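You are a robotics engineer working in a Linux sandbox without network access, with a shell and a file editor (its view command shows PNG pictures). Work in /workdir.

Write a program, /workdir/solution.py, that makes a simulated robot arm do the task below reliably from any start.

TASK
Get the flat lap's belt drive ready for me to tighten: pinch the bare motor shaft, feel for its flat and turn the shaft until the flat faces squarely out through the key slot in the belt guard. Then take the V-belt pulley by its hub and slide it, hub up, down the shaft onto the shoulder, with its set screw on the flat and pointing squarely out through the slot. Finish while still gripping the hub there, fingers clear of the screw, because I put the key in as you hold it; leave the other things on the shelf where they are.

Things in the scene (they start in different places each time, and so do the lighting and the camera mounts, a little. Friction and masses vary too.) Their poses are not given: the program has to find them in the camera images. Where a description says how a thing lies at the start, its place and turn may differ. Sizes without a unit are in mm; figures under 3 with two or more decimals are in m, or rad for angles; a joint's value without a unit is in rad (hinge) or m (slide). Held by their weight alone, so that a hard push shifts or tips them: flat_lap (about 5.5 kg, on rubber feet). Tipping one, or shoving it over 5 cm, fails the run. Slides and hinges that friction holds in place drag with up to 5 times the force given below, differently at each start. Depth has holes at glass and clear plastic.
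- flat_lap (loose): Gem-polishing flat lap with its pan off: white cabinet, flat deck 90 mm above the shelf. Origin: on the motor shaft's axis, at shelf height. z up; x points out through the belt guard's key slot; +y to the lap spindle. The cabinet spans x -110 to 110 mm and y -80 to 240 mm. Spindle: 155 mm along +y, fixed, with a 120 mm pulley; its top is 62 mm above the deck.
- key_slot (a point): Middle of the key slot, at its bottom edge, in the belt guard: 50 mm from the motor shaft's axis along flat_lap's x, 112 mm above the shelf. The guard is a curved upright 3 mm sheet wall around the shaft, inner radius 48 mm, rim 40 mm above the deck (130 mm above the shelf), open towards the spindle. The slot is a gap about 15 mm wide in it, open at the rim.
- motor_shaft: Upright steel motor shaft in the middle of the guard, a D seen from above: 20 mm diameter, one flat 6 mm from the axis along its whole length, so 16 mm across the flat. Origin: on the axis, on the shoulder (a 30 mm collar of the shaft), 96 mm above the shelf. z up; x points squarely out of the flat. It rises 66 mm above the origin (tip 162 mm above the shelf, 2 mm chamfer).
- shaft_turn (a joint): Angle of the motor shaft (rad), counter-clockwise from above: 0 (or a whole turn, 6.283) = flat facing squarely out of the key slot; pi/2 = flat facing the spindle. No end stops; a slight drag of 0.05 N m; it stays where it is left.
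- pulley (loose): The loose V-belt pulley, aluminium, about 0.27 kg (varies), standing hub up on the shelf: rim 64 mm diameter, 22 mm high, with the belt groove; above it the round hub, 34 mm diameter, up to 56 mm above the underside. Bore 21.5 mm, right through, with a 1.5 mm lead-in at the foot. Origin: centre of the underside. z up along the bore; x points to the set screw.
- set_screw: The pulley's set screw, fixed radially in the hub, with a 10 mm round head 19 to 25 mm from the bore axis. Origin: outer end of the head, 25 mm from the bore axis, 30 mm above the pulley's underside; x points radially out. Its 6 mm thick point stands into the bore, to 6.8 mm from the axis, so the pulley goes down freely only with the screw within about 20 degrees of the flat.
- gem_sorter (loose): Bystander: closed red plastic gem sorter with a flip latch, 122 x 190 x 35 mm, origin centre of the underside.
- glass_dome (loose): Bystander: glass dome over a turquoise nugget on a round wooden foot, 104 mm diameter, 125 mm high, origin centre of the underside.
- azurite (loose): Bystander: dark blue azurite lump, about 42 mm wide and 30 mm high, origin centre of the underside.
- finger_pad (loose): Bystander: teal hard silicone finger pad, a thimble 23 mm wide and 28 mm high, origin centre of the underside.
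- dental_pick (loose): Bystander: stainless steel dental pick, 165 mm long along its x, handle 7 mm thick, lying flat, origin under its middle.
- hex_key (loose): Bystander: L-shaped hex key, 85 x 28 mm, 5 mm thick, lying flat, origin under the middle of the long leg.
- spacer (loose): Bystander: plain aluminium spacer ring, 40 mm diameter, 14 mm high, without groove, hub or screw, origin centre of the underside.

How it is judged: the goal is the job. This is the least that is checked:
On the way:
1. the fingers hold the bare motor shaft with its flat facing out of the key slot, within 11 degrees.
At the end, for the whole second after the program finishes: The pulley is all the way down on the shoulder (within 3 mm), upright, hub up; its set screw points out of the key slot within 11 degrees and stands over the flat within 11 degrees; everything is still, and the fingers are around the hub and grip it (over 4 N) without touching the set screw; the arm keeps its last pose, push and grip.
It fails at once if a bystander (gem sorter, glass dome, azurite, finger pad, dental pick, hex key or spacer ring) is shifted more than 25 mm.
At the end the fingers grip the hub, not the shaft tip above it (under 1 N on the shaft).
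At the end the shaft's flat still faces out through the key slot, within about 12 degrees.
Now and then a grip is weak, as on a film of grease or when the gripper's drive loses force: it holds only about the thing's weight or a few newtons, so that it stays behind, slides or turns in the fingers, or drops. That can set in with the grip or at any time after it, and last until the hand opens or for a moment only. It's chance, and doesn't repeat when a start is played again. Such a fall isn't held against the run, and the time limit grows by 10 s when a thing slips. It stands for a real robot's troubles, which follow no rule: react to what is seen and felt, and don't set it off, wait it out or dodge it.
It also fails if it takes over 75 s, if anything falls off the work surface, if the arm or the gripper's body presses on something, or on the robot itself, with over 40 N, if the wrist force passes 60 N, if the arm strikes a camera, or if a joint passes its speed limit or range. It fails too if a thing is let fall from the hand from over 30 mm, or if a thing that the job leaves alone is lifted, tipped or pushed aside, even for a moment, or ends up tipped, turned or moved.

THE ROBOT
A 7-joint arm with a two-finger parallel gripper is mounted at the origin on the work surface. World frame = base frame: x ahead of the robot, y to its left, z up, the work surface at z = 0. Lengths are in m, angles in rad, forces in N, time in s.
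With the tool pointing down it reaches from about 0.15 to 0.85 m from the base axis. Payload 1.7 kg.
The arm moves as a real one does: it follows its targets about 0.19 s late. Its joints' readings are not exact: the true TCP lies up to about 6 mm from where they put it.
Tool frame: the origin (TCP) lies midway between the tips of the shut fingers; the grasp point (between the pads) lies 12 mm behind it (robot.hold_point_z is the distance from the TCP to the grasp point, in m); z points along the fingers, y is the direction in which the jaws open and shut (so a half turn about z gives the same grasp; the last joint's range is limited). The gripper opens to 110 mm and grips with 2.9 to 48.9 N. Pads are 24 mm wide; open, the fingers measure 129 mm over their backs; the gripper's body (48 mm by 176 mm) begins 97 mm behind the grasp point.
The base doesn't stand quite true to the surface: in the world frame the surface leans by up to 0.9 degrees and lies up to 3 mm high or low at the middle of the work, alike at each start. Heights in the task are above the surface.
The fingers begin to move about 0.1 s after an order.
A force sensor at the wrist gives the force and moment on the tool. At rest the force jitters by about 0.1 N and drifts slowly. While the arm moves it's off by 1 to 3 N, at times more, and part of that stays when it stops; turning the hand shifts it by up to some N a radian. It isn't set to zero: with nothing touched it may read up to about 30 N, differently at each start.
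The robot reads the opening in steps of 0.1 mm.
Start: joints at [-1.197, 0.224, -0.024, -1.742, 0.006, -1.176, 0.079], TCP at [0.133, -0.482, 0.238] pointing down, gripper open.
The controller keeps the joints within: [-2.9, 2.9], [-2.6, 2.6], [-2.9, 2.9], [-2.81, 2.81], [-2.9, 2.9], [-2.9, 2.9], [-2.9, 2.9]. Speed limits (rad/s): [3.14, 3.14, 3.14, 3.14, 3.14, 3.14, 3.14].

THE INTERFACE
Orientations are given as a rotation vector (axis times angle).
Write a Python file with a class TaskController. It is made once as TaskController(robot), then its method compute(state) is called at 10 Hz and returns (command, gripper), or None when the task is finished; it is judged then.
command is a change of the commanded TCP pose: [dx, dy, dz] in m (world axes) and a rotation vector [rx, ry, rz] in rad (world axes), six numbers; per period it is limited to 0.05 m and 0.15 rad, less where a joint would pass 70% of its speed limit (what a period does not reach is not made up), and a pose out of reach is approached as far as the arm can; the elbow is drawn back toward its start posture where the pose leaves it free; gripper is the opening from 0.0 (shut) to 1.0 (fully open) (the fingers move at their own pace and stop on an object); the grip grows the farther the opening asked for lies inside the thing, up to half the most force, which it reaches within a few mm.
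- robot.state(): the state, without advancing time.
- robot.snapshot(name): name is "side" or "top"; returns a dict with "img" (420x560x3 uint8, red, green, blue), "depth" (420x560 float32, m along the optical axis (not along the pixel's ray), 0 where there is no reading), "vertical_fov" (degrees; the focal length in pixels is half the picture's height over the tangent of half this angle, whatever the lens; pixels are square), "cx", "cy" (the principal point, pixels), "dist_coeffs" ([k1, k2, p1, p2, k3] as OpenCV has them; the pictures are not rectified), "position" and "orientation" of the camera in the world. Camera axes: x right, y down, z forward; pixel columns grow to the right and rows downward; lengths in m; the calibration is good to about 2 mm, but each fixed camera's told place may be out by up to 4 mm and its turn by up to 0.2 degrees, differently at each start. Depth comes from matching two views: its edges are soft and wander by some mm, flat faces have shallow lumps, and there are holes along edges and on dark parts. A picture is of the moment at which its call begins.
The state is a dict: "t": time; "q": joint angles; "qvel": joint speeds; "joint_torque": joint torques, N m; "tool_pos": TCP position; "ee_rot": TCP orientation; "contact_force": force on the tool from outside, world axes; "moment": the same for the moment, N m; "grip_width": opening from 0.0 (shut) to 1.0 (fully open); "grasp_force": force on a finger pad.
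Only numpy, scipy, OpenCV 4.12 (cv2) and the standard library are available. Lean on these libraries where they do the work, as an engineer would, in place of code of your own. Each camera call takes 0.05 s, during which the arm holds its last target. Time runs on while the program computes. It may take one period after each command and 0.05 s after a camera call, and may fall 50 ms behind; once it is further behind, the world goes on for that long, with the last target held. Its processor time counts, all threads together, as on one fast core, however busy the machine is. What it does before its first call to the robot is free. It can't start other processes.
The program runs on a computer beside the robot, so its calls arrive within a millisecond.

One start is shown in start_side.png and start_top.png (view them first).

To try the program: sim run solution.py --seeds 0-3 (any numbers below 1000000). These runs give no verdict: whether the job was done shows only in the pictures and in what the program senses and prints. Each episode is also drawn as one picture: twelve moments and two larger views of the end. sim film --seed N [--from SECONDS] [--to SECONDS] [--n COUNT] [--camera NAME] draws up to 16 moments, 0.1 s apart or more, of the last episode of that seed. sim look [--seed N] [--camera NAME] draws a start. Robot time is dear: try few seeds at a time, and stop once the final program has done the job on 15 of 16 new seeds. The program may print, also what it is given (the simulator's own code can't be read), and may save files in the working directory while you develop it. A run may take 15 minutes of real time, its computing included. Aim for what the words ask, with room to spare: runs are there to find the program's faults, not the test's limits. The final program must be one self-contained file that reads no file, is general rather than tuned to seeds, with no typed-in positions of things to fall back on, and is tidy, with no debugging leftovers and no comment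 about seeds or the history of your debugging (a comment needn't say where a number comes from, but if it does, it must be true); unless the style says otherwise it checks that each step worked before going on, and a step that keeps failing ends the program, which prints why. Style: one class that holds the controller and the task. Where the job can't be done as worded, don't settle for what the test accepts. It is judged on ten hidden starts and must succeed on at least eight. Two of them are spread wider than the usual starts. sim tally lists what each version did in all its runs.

```bash
cd /workdir; ls -la; sim --help; nproc; python3 -V
```

View /workdir/start_side.png

View /workdir/start_top.png

```text
total 656
drwxr-xr-x  3 agent agent   4096 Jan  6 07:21 .
drwxr-xr-x 23 root  root    4096 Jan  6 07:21 ..
drwxr-xr-x  2 agent agent   4096 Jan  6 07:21 pics
-rw-r--r--  1 agent agent 322698 Jan  1  1970 start_side.png
-rw-r--r--  1 agent agent 334592 Jan  1  1970 start_top.png
usage: sim [-h] {run,look,film,tally} ...

positional arguments:
  {run,look,film,tally}

options:
  -h, --help            show this help message and exit
4
Python 3.13.15
```

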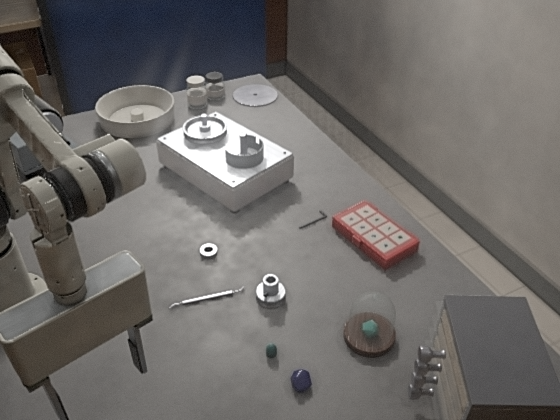

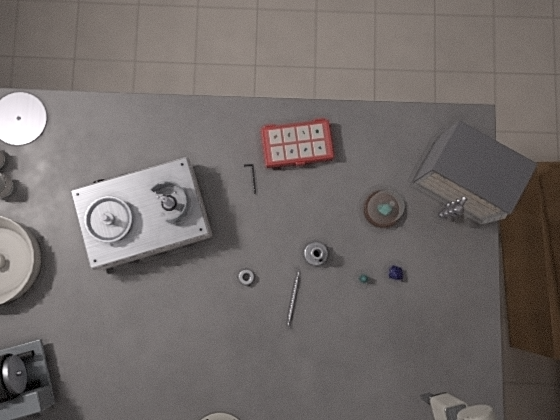

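```bash
cd /workdir; for c in run look film tally; do sim $c --help; done; ls pics; python3 -c "import numpy,scipy,cv2;print(numpy.__version__,scipy.__version__,cv2.__version__)"; python3 -c "import matplotlib"; pip list 2>/dev/null
```

```text
usage: sim run [-h] [--seeds SEEDS] [--film] program

positional arguments:
  program

options:
  -h, --help     show this help message and exit
  --seeds SEEDS
  --film
usage: sim look [-h] [--seed SEED] [--camera CAMERA]

options:
  -h, --help       show this help message and exit
  --seed SEED
  --camera CAMERA
usage: sim film [-h] [--seed SEED] [--from START] [--to STOP] [--n N]
                [--camera CAMERA]

options:
  -h, --help       show this help message and exit
  --seed SEED
  --from START
  --to STOP
  --n N
  --camera CAMERA
usage: sim tally [-h] [program]

positional arguments:
  program

options:
  -h, --help  show this help message and exit
2.3.5 1.16.1 4.12.0
Traceback (most recent call last):
  File "<string>", line 1, in <module>
    import matplotlib
ModuleNotFoundError: No module named 'matplotlib'
```

```bash
cd /workdir; mkdir -p data; cat > cap.py <<'E'
import numpy as np, pickle, glob
class TaskController:
    def __init__(s, robot):
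        s.r=robot
        print([a for a in dir(robot) if not a.startswith('_')], robot.hold_point_z)
    def compute(s, st):
        d={'st':st,'top':[s.r.snapshot('top') for _ in range(4)],'side':[s.r.snapshot('side') for _ in range(4)]}
        n=len(glob.glob('/workdir/data/cap*.pkl'))
        pickle.dump(d,open('/workdir/data/cap%02d.pkl'%n,'wb'))
        print(n,st)
        for c in('top','side'): print({k:v for k,v in d[c][0].items() if k not in('img','depth')})
        return None
E
time sim run cap.py --seeds 0-0; ls data pics
```

```text
seed 0: ran (1.7 s)
  peaks (forces smoothed over 0.04 s; joint_speed as a share of its limit): {'wrist_N': 0.02, 'joint_speed': 0.0}
  printed:
    ['PlanningError', 'hold_point_z', 'snapshot', 'state'] 0.0115
    0 {'t': 0.0, 'q': array([-1.19730086,  0.22360873, -0.02384999, -1.74298524,  0.00580747,
           -1.17577477,  0.07920413]), 'qvel': array([-0.00222372, -0.00101982, -0.00211397,  0.0002838 ,  0.00103734,
            0.00267502,  0.00021988]), 'joint_torque': array([ -0.06251034, -20.92728641,  -0.72841915,  10.48069824,
            -0.49038513,   0.04277426,   0.02286363]), 'tool_pos': array([ 0.13270755, -0.48173358,  0.23822954]), 'ee_rot': array([-2.49871616e+00,  1.90348095e+00,  8.76255345e-04]), 'contact_force': array([  7.64774746,  14.98846431, -25.12414392]), 'moment': array([ 0.51914193, -0.02577233,  0.14068317]), 'grasp_force': 0.0, 'grip_width': 0.9995287293819105}
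    {'vertical_fov': 44.24510005696742, 'cx': 271.3275537445825, 'cy': 211.6834695476835, 'dist_coeffs': array([0.02448, 0.     , 0.     , 0.     , 0.     ]), 'position': array([ 0.44276087, -0.13262473,  1.3974354 ]), 'orientation': array([-2.14904235,  2.16246199, -0.12763349])}
    {'vertical_fov': 40.15909227378908, 'cx': 282.5947090540813, 'cy': 211.04710253118165, 'dist_coeffs': array([-0.04581252,  0.        ,  0.        ,  0.        ,  0.        ]), 'position': array([ 0.13839174, -0.99447487,  0.89580503]), 'orientation': array([-2.20210234,  0.55197706, -0.26603552])}
1 run
data:
cap00.pkl

pics:

real	0m8.463s
user	0m0.054s
sys	0m0.010s
```

```bash
cd /workdir; sim run cap.py --seeds 1-15 | grep -E "seed|vertical" | cut -c1-330; ls data pics
```

```text
seed 1: ran (1.7 s)
    {'vertical_fov': 44.24510005696742, 'cx': 271.3275537445825, 'cy': 211.6834695476835, 'dist_coeffs': array([0.02448, 0.     , 0.     , 0.     , 0.     ]), 'position': array([ 0.42776571, -0.12295755,  1.42017204]), 'orientation': array([-2.12781255,  2.17235173, -0.13196919])}
    {'vertical_fov': 40.15909227378908, 'cx': 282.5947090540813, 'cy': 211.04710253118165, 'dist_coeffs': array([-0.04581252,  0.        ,  0.        ,  0.        ,  0.        ]), 'position': array([ 0.13792603, -0.98003235,  0.91007984]), 'orientation': array([-2.20016712,  0.59321763, -0.24327897])}
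seed 2: ran (1.7 s)
    {'vertical_fov': 44.24510005696742, 'cx': 271.3275537445825, 'cy': 211.6834695476835, 'dist_coeffs': array([0.02448, 0.     , 0.     , 0.     , 0.     ]), 'position': array([ 0.43744696, -0.1050665 ,  1.42334967]), 'orientation': array([-2.18086958,  2.14632047, -0.15440886])}
    {'vertical_fov': 40.15909227378908, 'cx': 282.5947090540813, 'cy': 211.04710253118165, 'dist_coeffs': array([-0.04581252,  0.        ,  0.        ,  0.        ,  0.        ]), 'position': array([ 0.13368138, -0.97747513,  0.93150718]), 'orientation': array([-2.22379178,  0.58207227, -0.2728345 ])}
seed 3: ran (1.7 s)
    {'vertical_fov': 44.24510005696742, 'cx': 271.3275537445825, 'cy': 211.6834695476835, 'dist_coeffs': array([0.02448, 0.     , 0.     , 0.     , 0.     ]), 'position': array([ 0.45071148, -0.12199764,  1.42454793]), 'orientation': array([-2.1868914 ,  2.1381578 , -0.09276335])}
    {'vertical_fov': 40.15909227378908, 'cx': 282.5947090540813, 'cy': 211.04710253118165, 'dist_coeffs': array([-0.04581252,  0.        ,  0.        ,  0.        ,  0.        ]), 'position': array([ 0.11798257, -0.97253671,  0.89573615]), 'orientation': array([-2.2020282 ,  0.57129049, -0.27595633])}
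seed 4: ran (1.7 s)
    {'vertical_fov': 44.24510005696742, 'cx': 271.3275537445825, 'cy': 211.6834695476835, 'dist_coeffs': array([0.02448, 0.     , 0.     , 0.     , 0.     ]), 'position': array([ 0.42841858, -0.13579804,  1.42434896]), 'orientation': array([-2.15644973,  2.13066364, -0.12206996])}
    {'vertical_fov': 40.15909227378908, 'cx': 282.5947090540813, 'cy': 211.04710253118165, 'dist_coeffs': array([-0.04581252,  0.        ,  0.        ,  0.        ,  0.        ]), 'position': array([ 0.15367529, -1.00658221,  0.9243653 ]), 'orientation': array([-2.22567113,  0.51821028, -0.23542892])}
seed 5: ran (1.7 s)
    {'vertical_fov': 44.24510005696742, 'cx': 271.3275537445825, 'cy': 211.6834695476835, 'dist_coeffs': array([0.02448, 0.     , 0.     , 0.     , 0.     ]), 'position': array([ 0.43666636, -0.11040459,  1.41158862]), 'orientation': array([-2.14876643,  2.17975124, -0.13798211])}
    {'vertical_fov': 40.15909227378908, 'cx': 282.5947090540813, 'cy': 211.04710253118165, 'dist_coeffs': array([-0.04581252,  0.        ,  0.        ,  0.        ,  0.        ]), 'position': array([ 0.12205861, -0.98317604,  0.9144205 ]), 'orientation': array([-2.18524232,  0.59966975, -0.25136657])}
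seed 6: ran (1.7 s)
    {'vertical_fov': 44.24510005696742, 'cx': 271.3275537445825, 'cy': 211.6834695476835, 'dist_coeffs': array([0.02448, 0.     , 0.     , 0.     , 0.     ]), 'position': array([ 0.46471878, -0.13690739,  1.41234513]), 'orientation': array([-2.17593029,  2.1506917 , -0.11177243])}
    {'vertical_fov': 40.15909227378908, 'cx': 282.5947090540813, 'cy': 211.04710253118165, 'dist_coeffs': array([-0.04581252,  0.        ,  0.        ,  0.        ,  0.        ]), 'position': array([ 0.13938366, -0.99586711,  0.90748076]), 'orientation': array([-2.20965767,  0.513928  , -0.2704748 ])}
seed 7: ran (1.7 s)
    {'vertical_fov': 44.24510005696742, 'cx': 271.3275537445825, 'cy': 211.6834695476835, 'dist_coeffs': array([0.02448, 0.     , 0.     , 0.     , 0.     ]), 'position': array([ 0.42503764, -0.1312181 ,  1.40361981]), 'orientation': array([-2.17314245,  2.11397539, -0.12188727])}
    {'vertical_fov': 40.15909227378908, 'cx': 282.5947090540813, 'cy': 211.04710253118165, 'dist_coeffs': array([-0.04581252,  0.        ,  0.        ,  0.        ,  0.        ]), 'position': array([ 0.12047202, -0.99997568,  0.91501389]), 'orientation': array([-2.20151291,  0.58143832, -0.23583037])}
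seed 8: ran (1.7 s)
    {'vertical_fov': 44.24510005696742, 'cx': 271.3275537445825, 'cy': 211.6834695476835, 'dist_coeffs': array([0.02448, 0.     , 0.     , 0.     , 0.     ]), 'position': array([ 0.45871479, -0.11284828,  1.41438686]), 'orientation': array([-2.20005482,  2.14672258, -0.13445944])}
    {'vertical_fov': 40.15909227378908, 'cx': 282.5947090540813, 'cy': 211.04710253118165, 'dist_coeffs': array([-0.04581252,  0.        ,  0.        ,  0.        ,  0.        ]), 'position': array([ 0.15360454, -0.99196238,  0.93299856]), 'orientation': array([-2.216177  ,  0.54784769, -0.24736213])}
seed 9: ran (1.7 s)
    {'vertical_fov': 44.24510005696742, 'cx': 271.3275537445825, 'cy': 211.6834695476835, 'dist_coeffs': array([0.02448, 0.     , 0.     , 0.     , 0.     ]), 'position': array([ 0.43583307, -0.12414115,  1.42385712]), 'orientation': array([-2.12328848,  2.1805733 , -0.13558555])}
    {'vertical_fov': 40.15909227378908, 'cx': 282.5947090540813, 'cy': 211.04710253118165, 'dist_coeffs': array([-0.04581252,  0.        ,  0.        ,  0.        ,  0.        ]), 'position': array([ 0.15191527, -0.97874066,  0.91922251]), 'orientation': array([-2.22131485,  0.53487735, -0.26494641])}
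seed 10: ran (1.7 s)
    {'vertical_fov': 44.24510005696742, 'cx': 271.3275537445825, 'cy': 211.6834695476835, 'dist_coeffs': array([0.02448, 0.     , 0.     , 0.     , 0.     ]), 'position': array([ 0.4633985 , -0.13089445,  1.42993726]), 'orientation': array([-2.2034901 ,  2.14933738, -0.09712693])}
    {'vertical_fov': 40.15909227378908, 'cx': 282.5947090540813, 'cy': 211.04710253118165, 'dist_coeffs': array([-0.04581252,  0.        ,  0.        ,  0.        ,  0.        ]), 'position': array([ 0.15568231, -0.97759805,  0.93356384]), 'orientation': array([-2.23087459,  0.53111604, -0.26450731])}
seed 11: ran (1.7 s)
    {'vertical_fov': 44.24510005696742, 'cx': 271.3275537445825, 'cy': 211.6834695476835, 'dist_coeffs': array([0.02448, 0.     , 0.     , 0.     , 0.     ]), 'position': array([ 0.43479549, -0.13047127,  1.42984659]), 'orientation': array([-2.14044383,  2.15682897, -0.1130994 ])}
    {'vertical_fov': 40.15909227378908, 'cx': 282.5947090540813, 'cy': 211.04710253118165, 'dist_coeffs': array([-0.04581252,  0.        ,  0.        ,  0.        ,  0.        ]), 'position': array([ 0.14449375, -0.99663461,  0.93615538]), 'orientation': array([-2.22481787,  0.52580907, -0.23258648])}
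seed 12: ran (1.7 s)
    {'vertical_fov': 44.24510005696742, 'cx': 271.3275537445825, 'cy': 211.6834695476835, 'dist_coeffs': array([0.02448, 0.     , 0.     , 0.     , 0.     ]), 'position': array([ 0.44735751, -0.11589122,  1.41320496]), 'orientation': array([-2.16981858,  2.15828539, -0.13419245])}
    {'vertical_fov': 40.15909227378908, 'cx': 282.5947090540813, 'cy': 211.04710253118165, 'dist_coeffs': array([-0.04581252,  0.        ,  0.        ,  0.        ,  0.        ]), 'position': array([ 0.12213973, -0.97704655,  0.92676996]), 'orientation': array([-2.1987277 ,  0.59408254, -0.25146579])}
seed 13: ran (1.7 s)
    {'vertical_fov': 44.24510005696742, 'cx': 271.3275537445825, 'cy': 211.6834695476835, 'dist_coeffs': array([0.02448, 0.     , 0.     , 0.     , 0.     ]), 'position': array([ 0.46105182, -0.12589883,  1.42509299]), 'orientation': array([-2.15310308,  2.17584486, -0.10299087])}
    {'vertical_fov': 40.15909227378908, 'cx': 282.5947090540813, 'cy': 211.04710253118165, 'dist_coeffs': array([-0.04581252,  0.        ,  0.        ,  0.        ,  0.        ]), 'position': array([ 0.12496977, -0.98818933,  0.92447964]), 'orientation': array([-2.19979729,  0.56389345, -0.26451199])}
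seed 14: ran (1.7 s)
    {'vertical_fov': 44.24510005696742, 'cx': 271.3275537445825, 'cy': 211.6834695476835, 'dist_coeffs': array([0.02448, 0.     , 0.     , 0.     , 0.     ]), 'position': array([ 0.45816963, -0.12447032,  1.41655595]), 'orientation': array([-2.19774127,  2.15056479, -0.10234349])}
    {'vertical_fov': 40.15909227378908, 'cx': 282.5947090540813, 'cy': 211.04710253118165, 'dist_coeffs': array([-0.04581252,  0.        ,  0.        ,  0.        ,  0.        ]), 'position': array([ 0.1299274 , -0.99783527,  0.91353107]), 'orientation': array([-2.19791356,  0.56868781, -0.26345706])}
seed 15: ran (1.7 s)
    {'vertical_fov': 44.24510005696742, 'cx': 271.3275537445825, 'cy': 211.6834695476835, 'dist_coeffs': array([0.02448, 0.     , 0.     , 0.     , 0.     ]), 'position': array([ 0.43305466, -0.11813404,  1.4239789 ]), 'orientation': array([-2.17239749,  2.13882208, -0.1142714 ])}
    {'vertical_fov': 40.15909227378908, 'cx': 282.5947090540813, 'cy': 211.04710253118165, 'dist_coeffs': array([-0.04581252,  0.        ,  0.        ,  0.        ,  0.        ]), 'position': array([ 0.13336614, -0.98419799,  0.92555162]), 'orientation': array([-2.20712486,  0.55972605, -0.27041906])}
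data:
cap00.pkl
cap01.pkl
cap02.pkl
cap03.pkl
cap04.pkl
cap05.pkl
cap06.pkl
cap07.pkl
cap08.pkl
cap09.pkl
cap10.pkl
cap11.pkl
cap12.pkl
cap13.pkl
cap14.pkl
cap15.pkl

pics:
```

```bash
cd /workdir; cat > v.py <<'E'
import pickle,numpy as np,cv2
from scipy.spatial.transform import Rotation as R
def load(i): return pickle.load(open('data/cap%02d.pkl'%i,'rb'))
def cloud(s,depth=None):
    d=s['depth'] if depth is None else depth
    h,w=d.shape;f=h/2/np.tan(np.radians(s['vertical_fov'])/2)
    K=np.array([[f,0,s['cx']],[0,f,s['cy']],[0,0,1]])
    u,v=np.meshgrid(np.arange(w),np.arange(h))
    n=cv2.undistortPoints(np.stack([u,v],-1).reshape(-1,1,2).astype(float),K,s['dist_coeffs']).reshape(h,w,2)
    P=np.dstack([n,np.ones((h,w))])*d[...,None]
    return P@R.from_rotvec(s['orientation']).as_matrix().T+s['position']
def grid(L,n): 
    while len(L)%n: L.append(L[0]*0)
    return np.vstack([np.hstack(L[i:i+n]) for i in range(0,len(L),n)])
E
python3 -c "
from v import *
D=[load(i) for i in range(16)]
cv2.imwrite('pics/t.png',grid([d['top'][0]['img'][60:,:,::-1] for d in D],4))
cv2.imwrite('pics/s.png',grid([d['side'][0]['img'][40:,:,::-1] for d in D],4))
d=D[0];L=[]
for c in('top','side'):
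  P=cloud(d[c][0]);z=P[...,2];im=cv2.applyColorMap(np.clip((z+.01)/.18*255,0,255).astype('u1'),cv2.COLORMAP_TURBO);im[d[c][0]['depth']==0]=0
  L.append(cv2.resize(im,None,fx=2,fy=2,interpolation=0))
  a,b=d[c][0],d[c][1];m=(a['depth']>0)&(b['depth']>0)
  print(np.std(a['img'].astype(float)-b['img']),np.median(abs(a['depth']-b['depth'])[m]))
cv2.imwrite('pics/d.png',np.hstack(L))
"
```

View /workdir/pics/t.png

View /workdir/pics/s.png

View /workdir/pics/d.png

```text
4.3805986282486 0.0036387444
3.0456309859804973 0.0035454035
```

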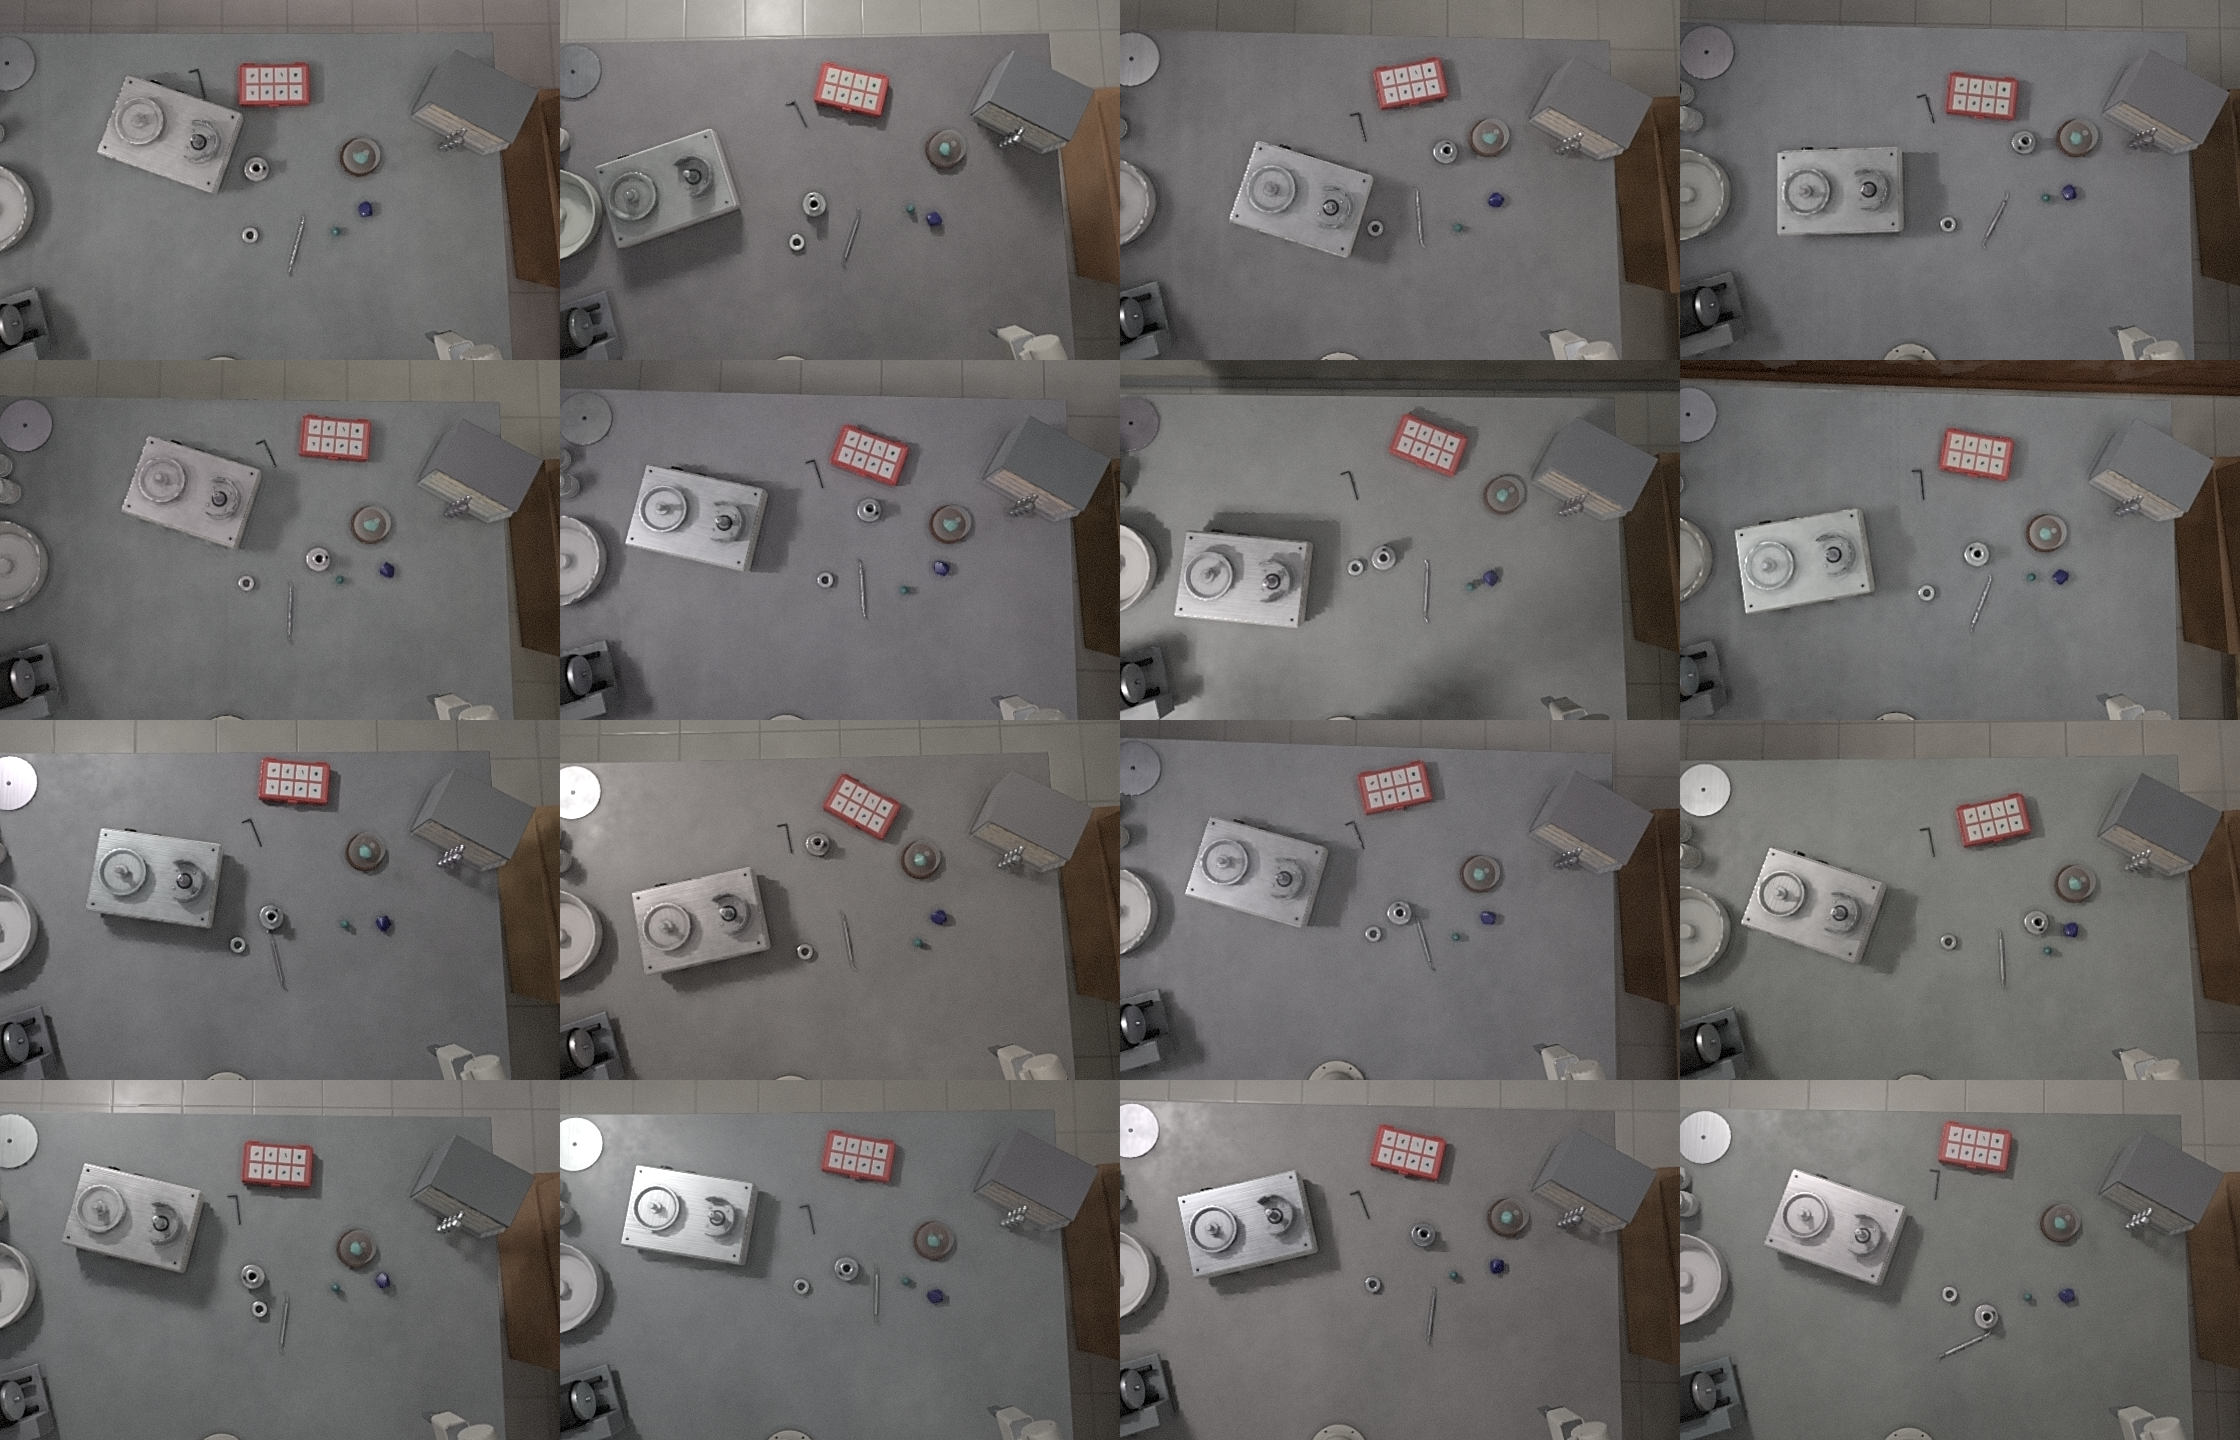

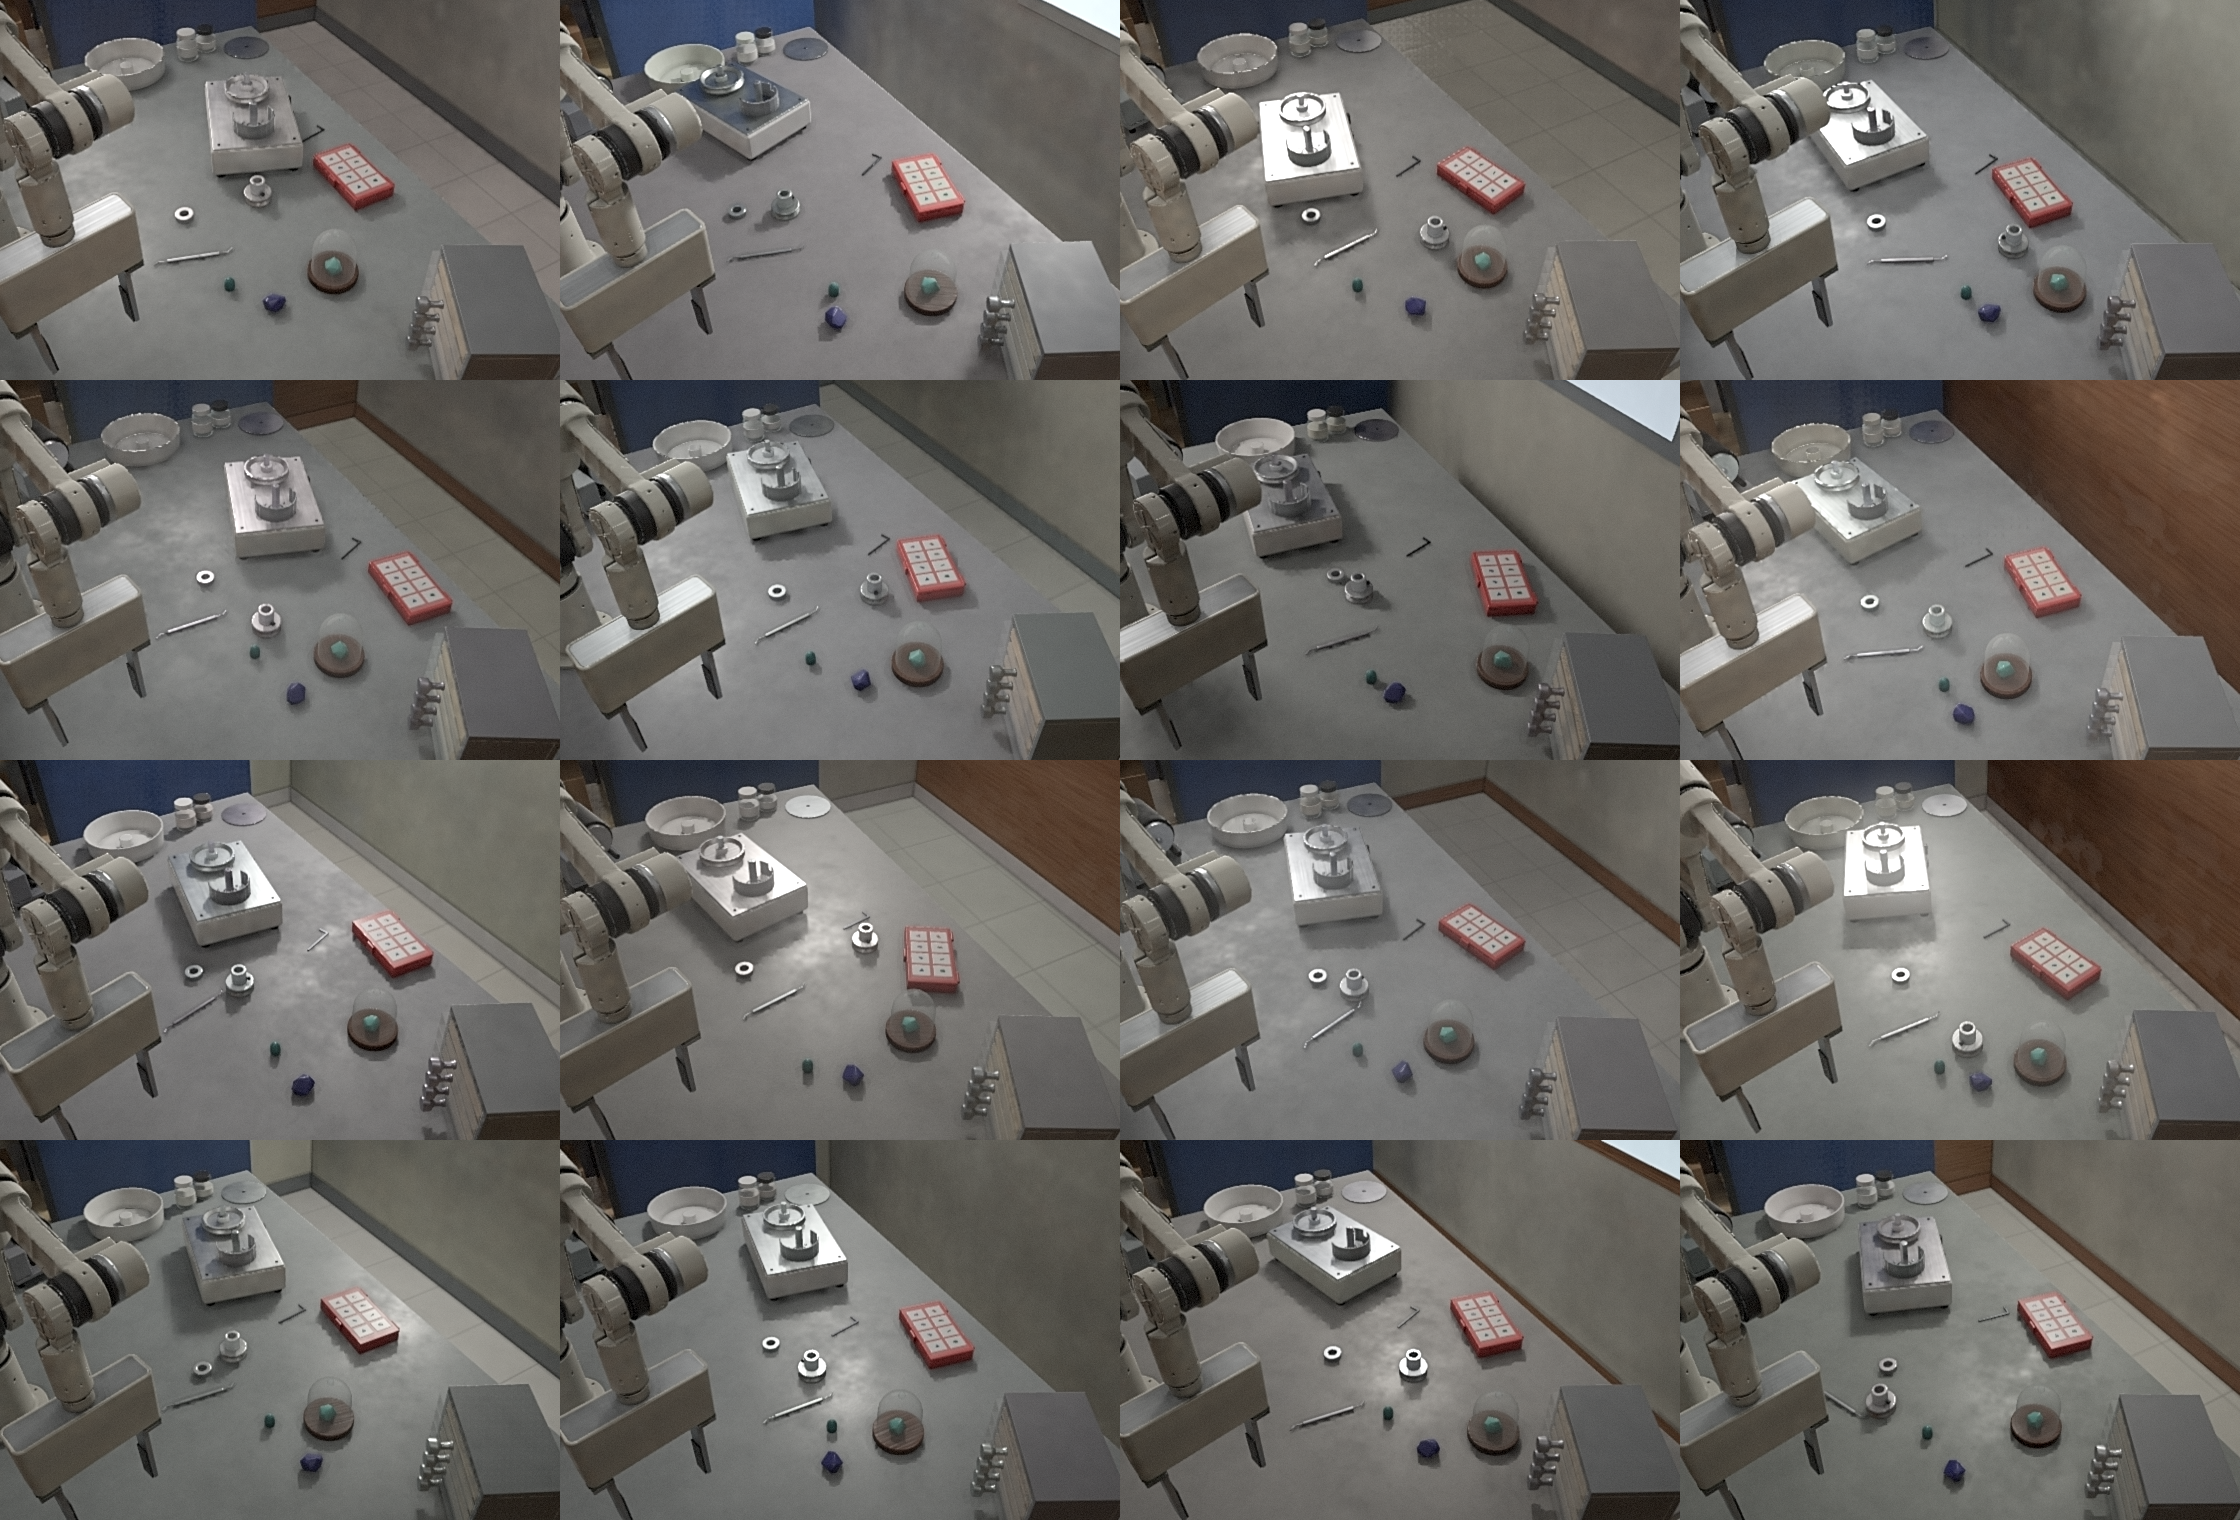

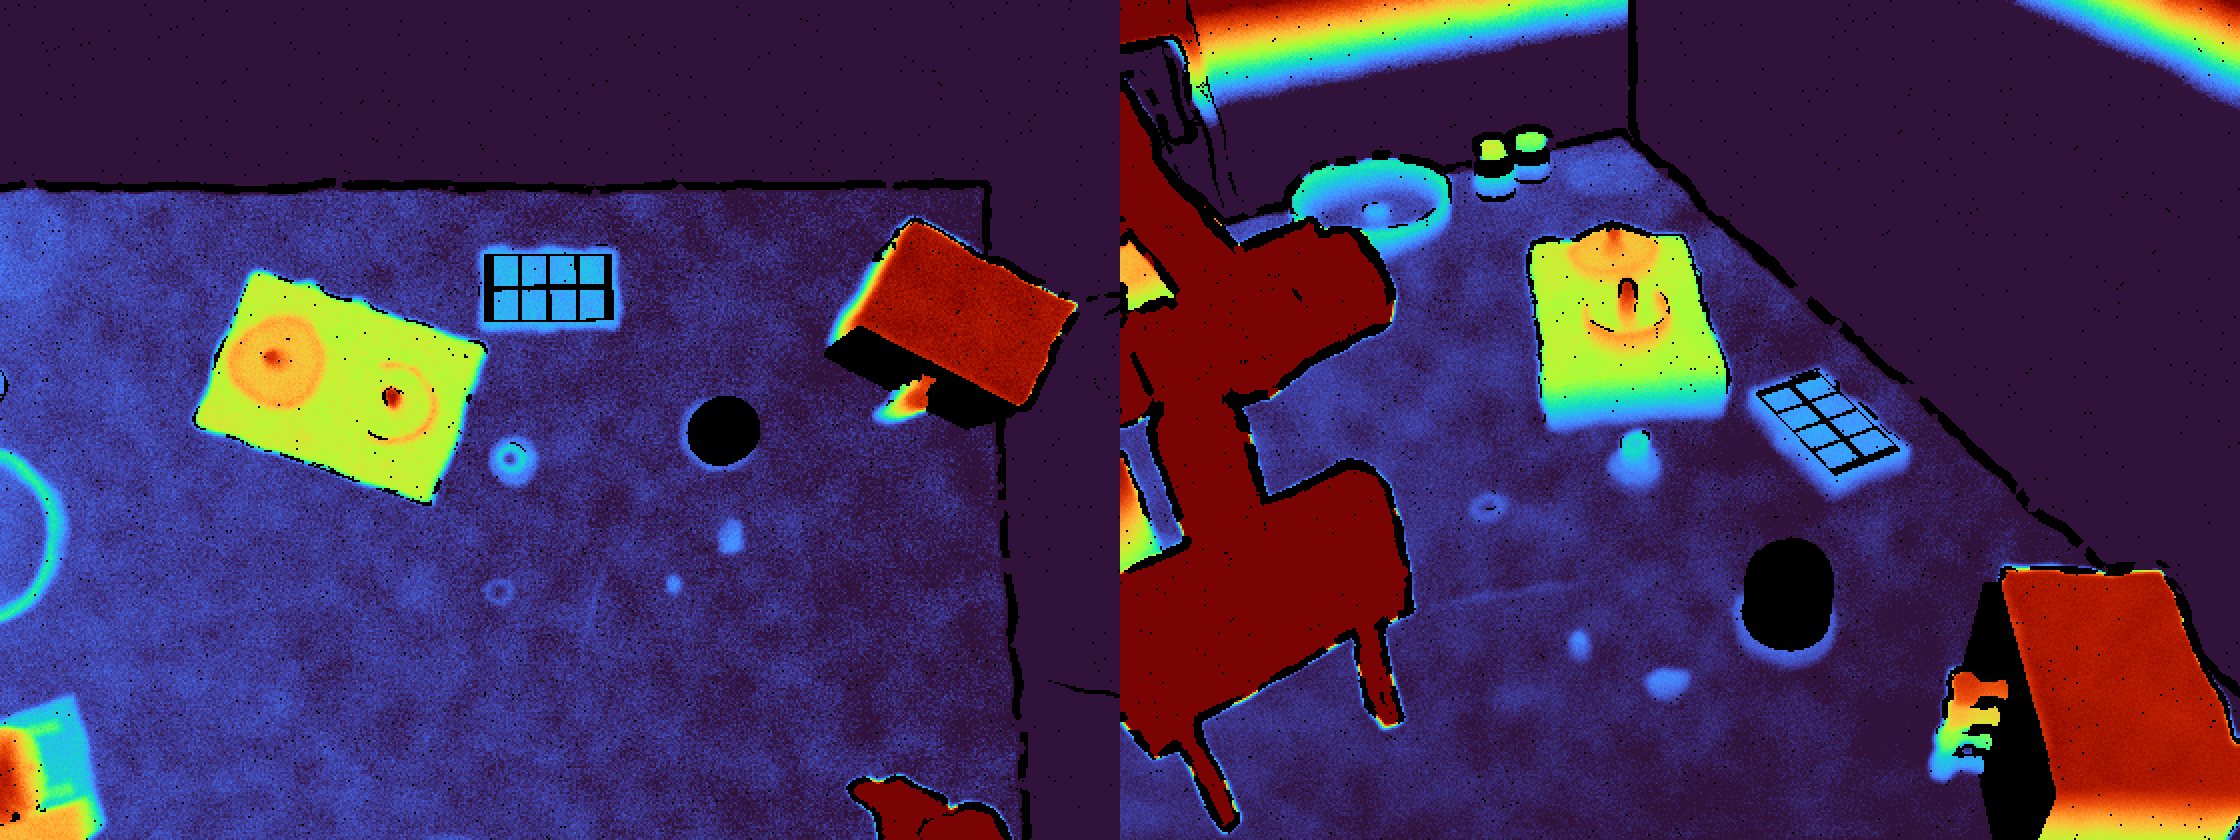

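```bash
cd /workdir; cat >> v.py <<'E'
def avg(L):
    s=dict(L[0]); s['img']=np.mean([x['img'] for x in L],0).astype('f4')
    D=np.array([x['depth'] for x in L]);n=(D>0).sum(0); s['depth']=np.where(n>len(L)//2,D.sum(0)/np.maximum(n,1),0).astype('f4');return s
def proj(s,P):
    h,w=s['depth'].shape;f=h/2/np.tan(np.radians(s['vertical_fov'])/2)
    q=(np.asarray(P)-s['position'])@R.from_rotvec(s['orientation']).as_matrix()
    n=q[...,:2]/q[...,2:];n=n*(1+s['dist_coeffs'][0]*(n**2).sum(-1,keepdims=True))
    return n*f+[s['cx'],s['cy']]
def crop(s,uv,r=20,k=7):
    u,v=np.round(uv).astype(int);return cv2.resize(s['img'][v-r:v+r,u-r:u+r,::-1],None,fx=k,fy=k,interpolation=cv2.INTER_CUBIC).clip(0,255).astype('u1')
E
python3 -c "
from v import *
pp=[(256,168),(814,203),(1445,150),(2023,141),(317,558),(869,509),(1383,557),(1976,553),(271,916),(818,844),(1399,912),(2036,921),(252,1276),(846,1269),(1422,1233),(1986,1316)]
sp=[(199,141),(692,176),(1332,207),(1868,188),(219,498),(724,522),(1273,580),(1834,554),(184,881),(729,912),(1284,879),(1840,912),(160,1223),(717,1217),(1275,1216),(1862,1235)]
for name,pp in(('p',pp),('sh',sp)):
 L=[]
 for i in range(16):
  d=load(i);t=avg(d['top']);s=avg(d['side']);u,v=pp[i][0]%560,pp[i][1]%360+60
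  P=cloud(t)[v-3:v+4,u-3:u+4].reshape(-1,3);P=np.median(P[P[:,2]<.3],0);print(i,P.round(3))
  r,k=(20,7) if name=='p' else (28,5)
  L+=[crop(t,(u,v),r,k),crop(s,proj(s,P),r,k)]
 cv2.imwrite('pics/%s.png'%name,grid(L,8))
"
```

View /workdir/pics/p.png

View /workdir/pics/sh.png

```text
0 [ 0.57  -0.085  0.017]
1 [ 0.474 -0.063  0.012]
2 [ 0.623 -0.273  0.028]
3 [ 0.625 -0.294  0.03 ]
4 [ 0.492 -0.233  0.02 ]
5 [ 0.622 -0.204  0.015]
6 [ 0.494 -0.108  0.016]
7 [ 0.5   -0.203  0.015]
8 [ 0.483 -0.121  0.012]
9 [ 0.697 -0.086  0.029]
10 [ 0.479 -0.154  0.006]
11 [ 0.474 -0.335  0.022]
12 [ 0.492 -0.073  0.013]
13 [ 0.505 -0.154  0.019]
14 [ 0.587 -0.208  0.031]
15 [ 0.371 -0.199  0.01 ]
0 [0.628 0.053 0.118]
1 [0.544 0.237 0.115]
2 [0.461 0.021 0.117]
3 [0.485 0.103 0.146]
4 [0.636 0.025 0.116]
5 [0.562 0.162 0.124]
6 [0.432 0.161 0.116]
7 [0.486 0.158 0.113]
8 [0.569 0.095 0.119]
9 [0.511 0.14  0.117]
10 [0.553 0.14  0.12 ]
11 [0.497 0.177 0.116]
12 [0.618 0.154 0.127]
13 [0.635 0.172 0.126]
14 [0.613 0.17  0.106]
15 [0.574 0.123 0.121]
```

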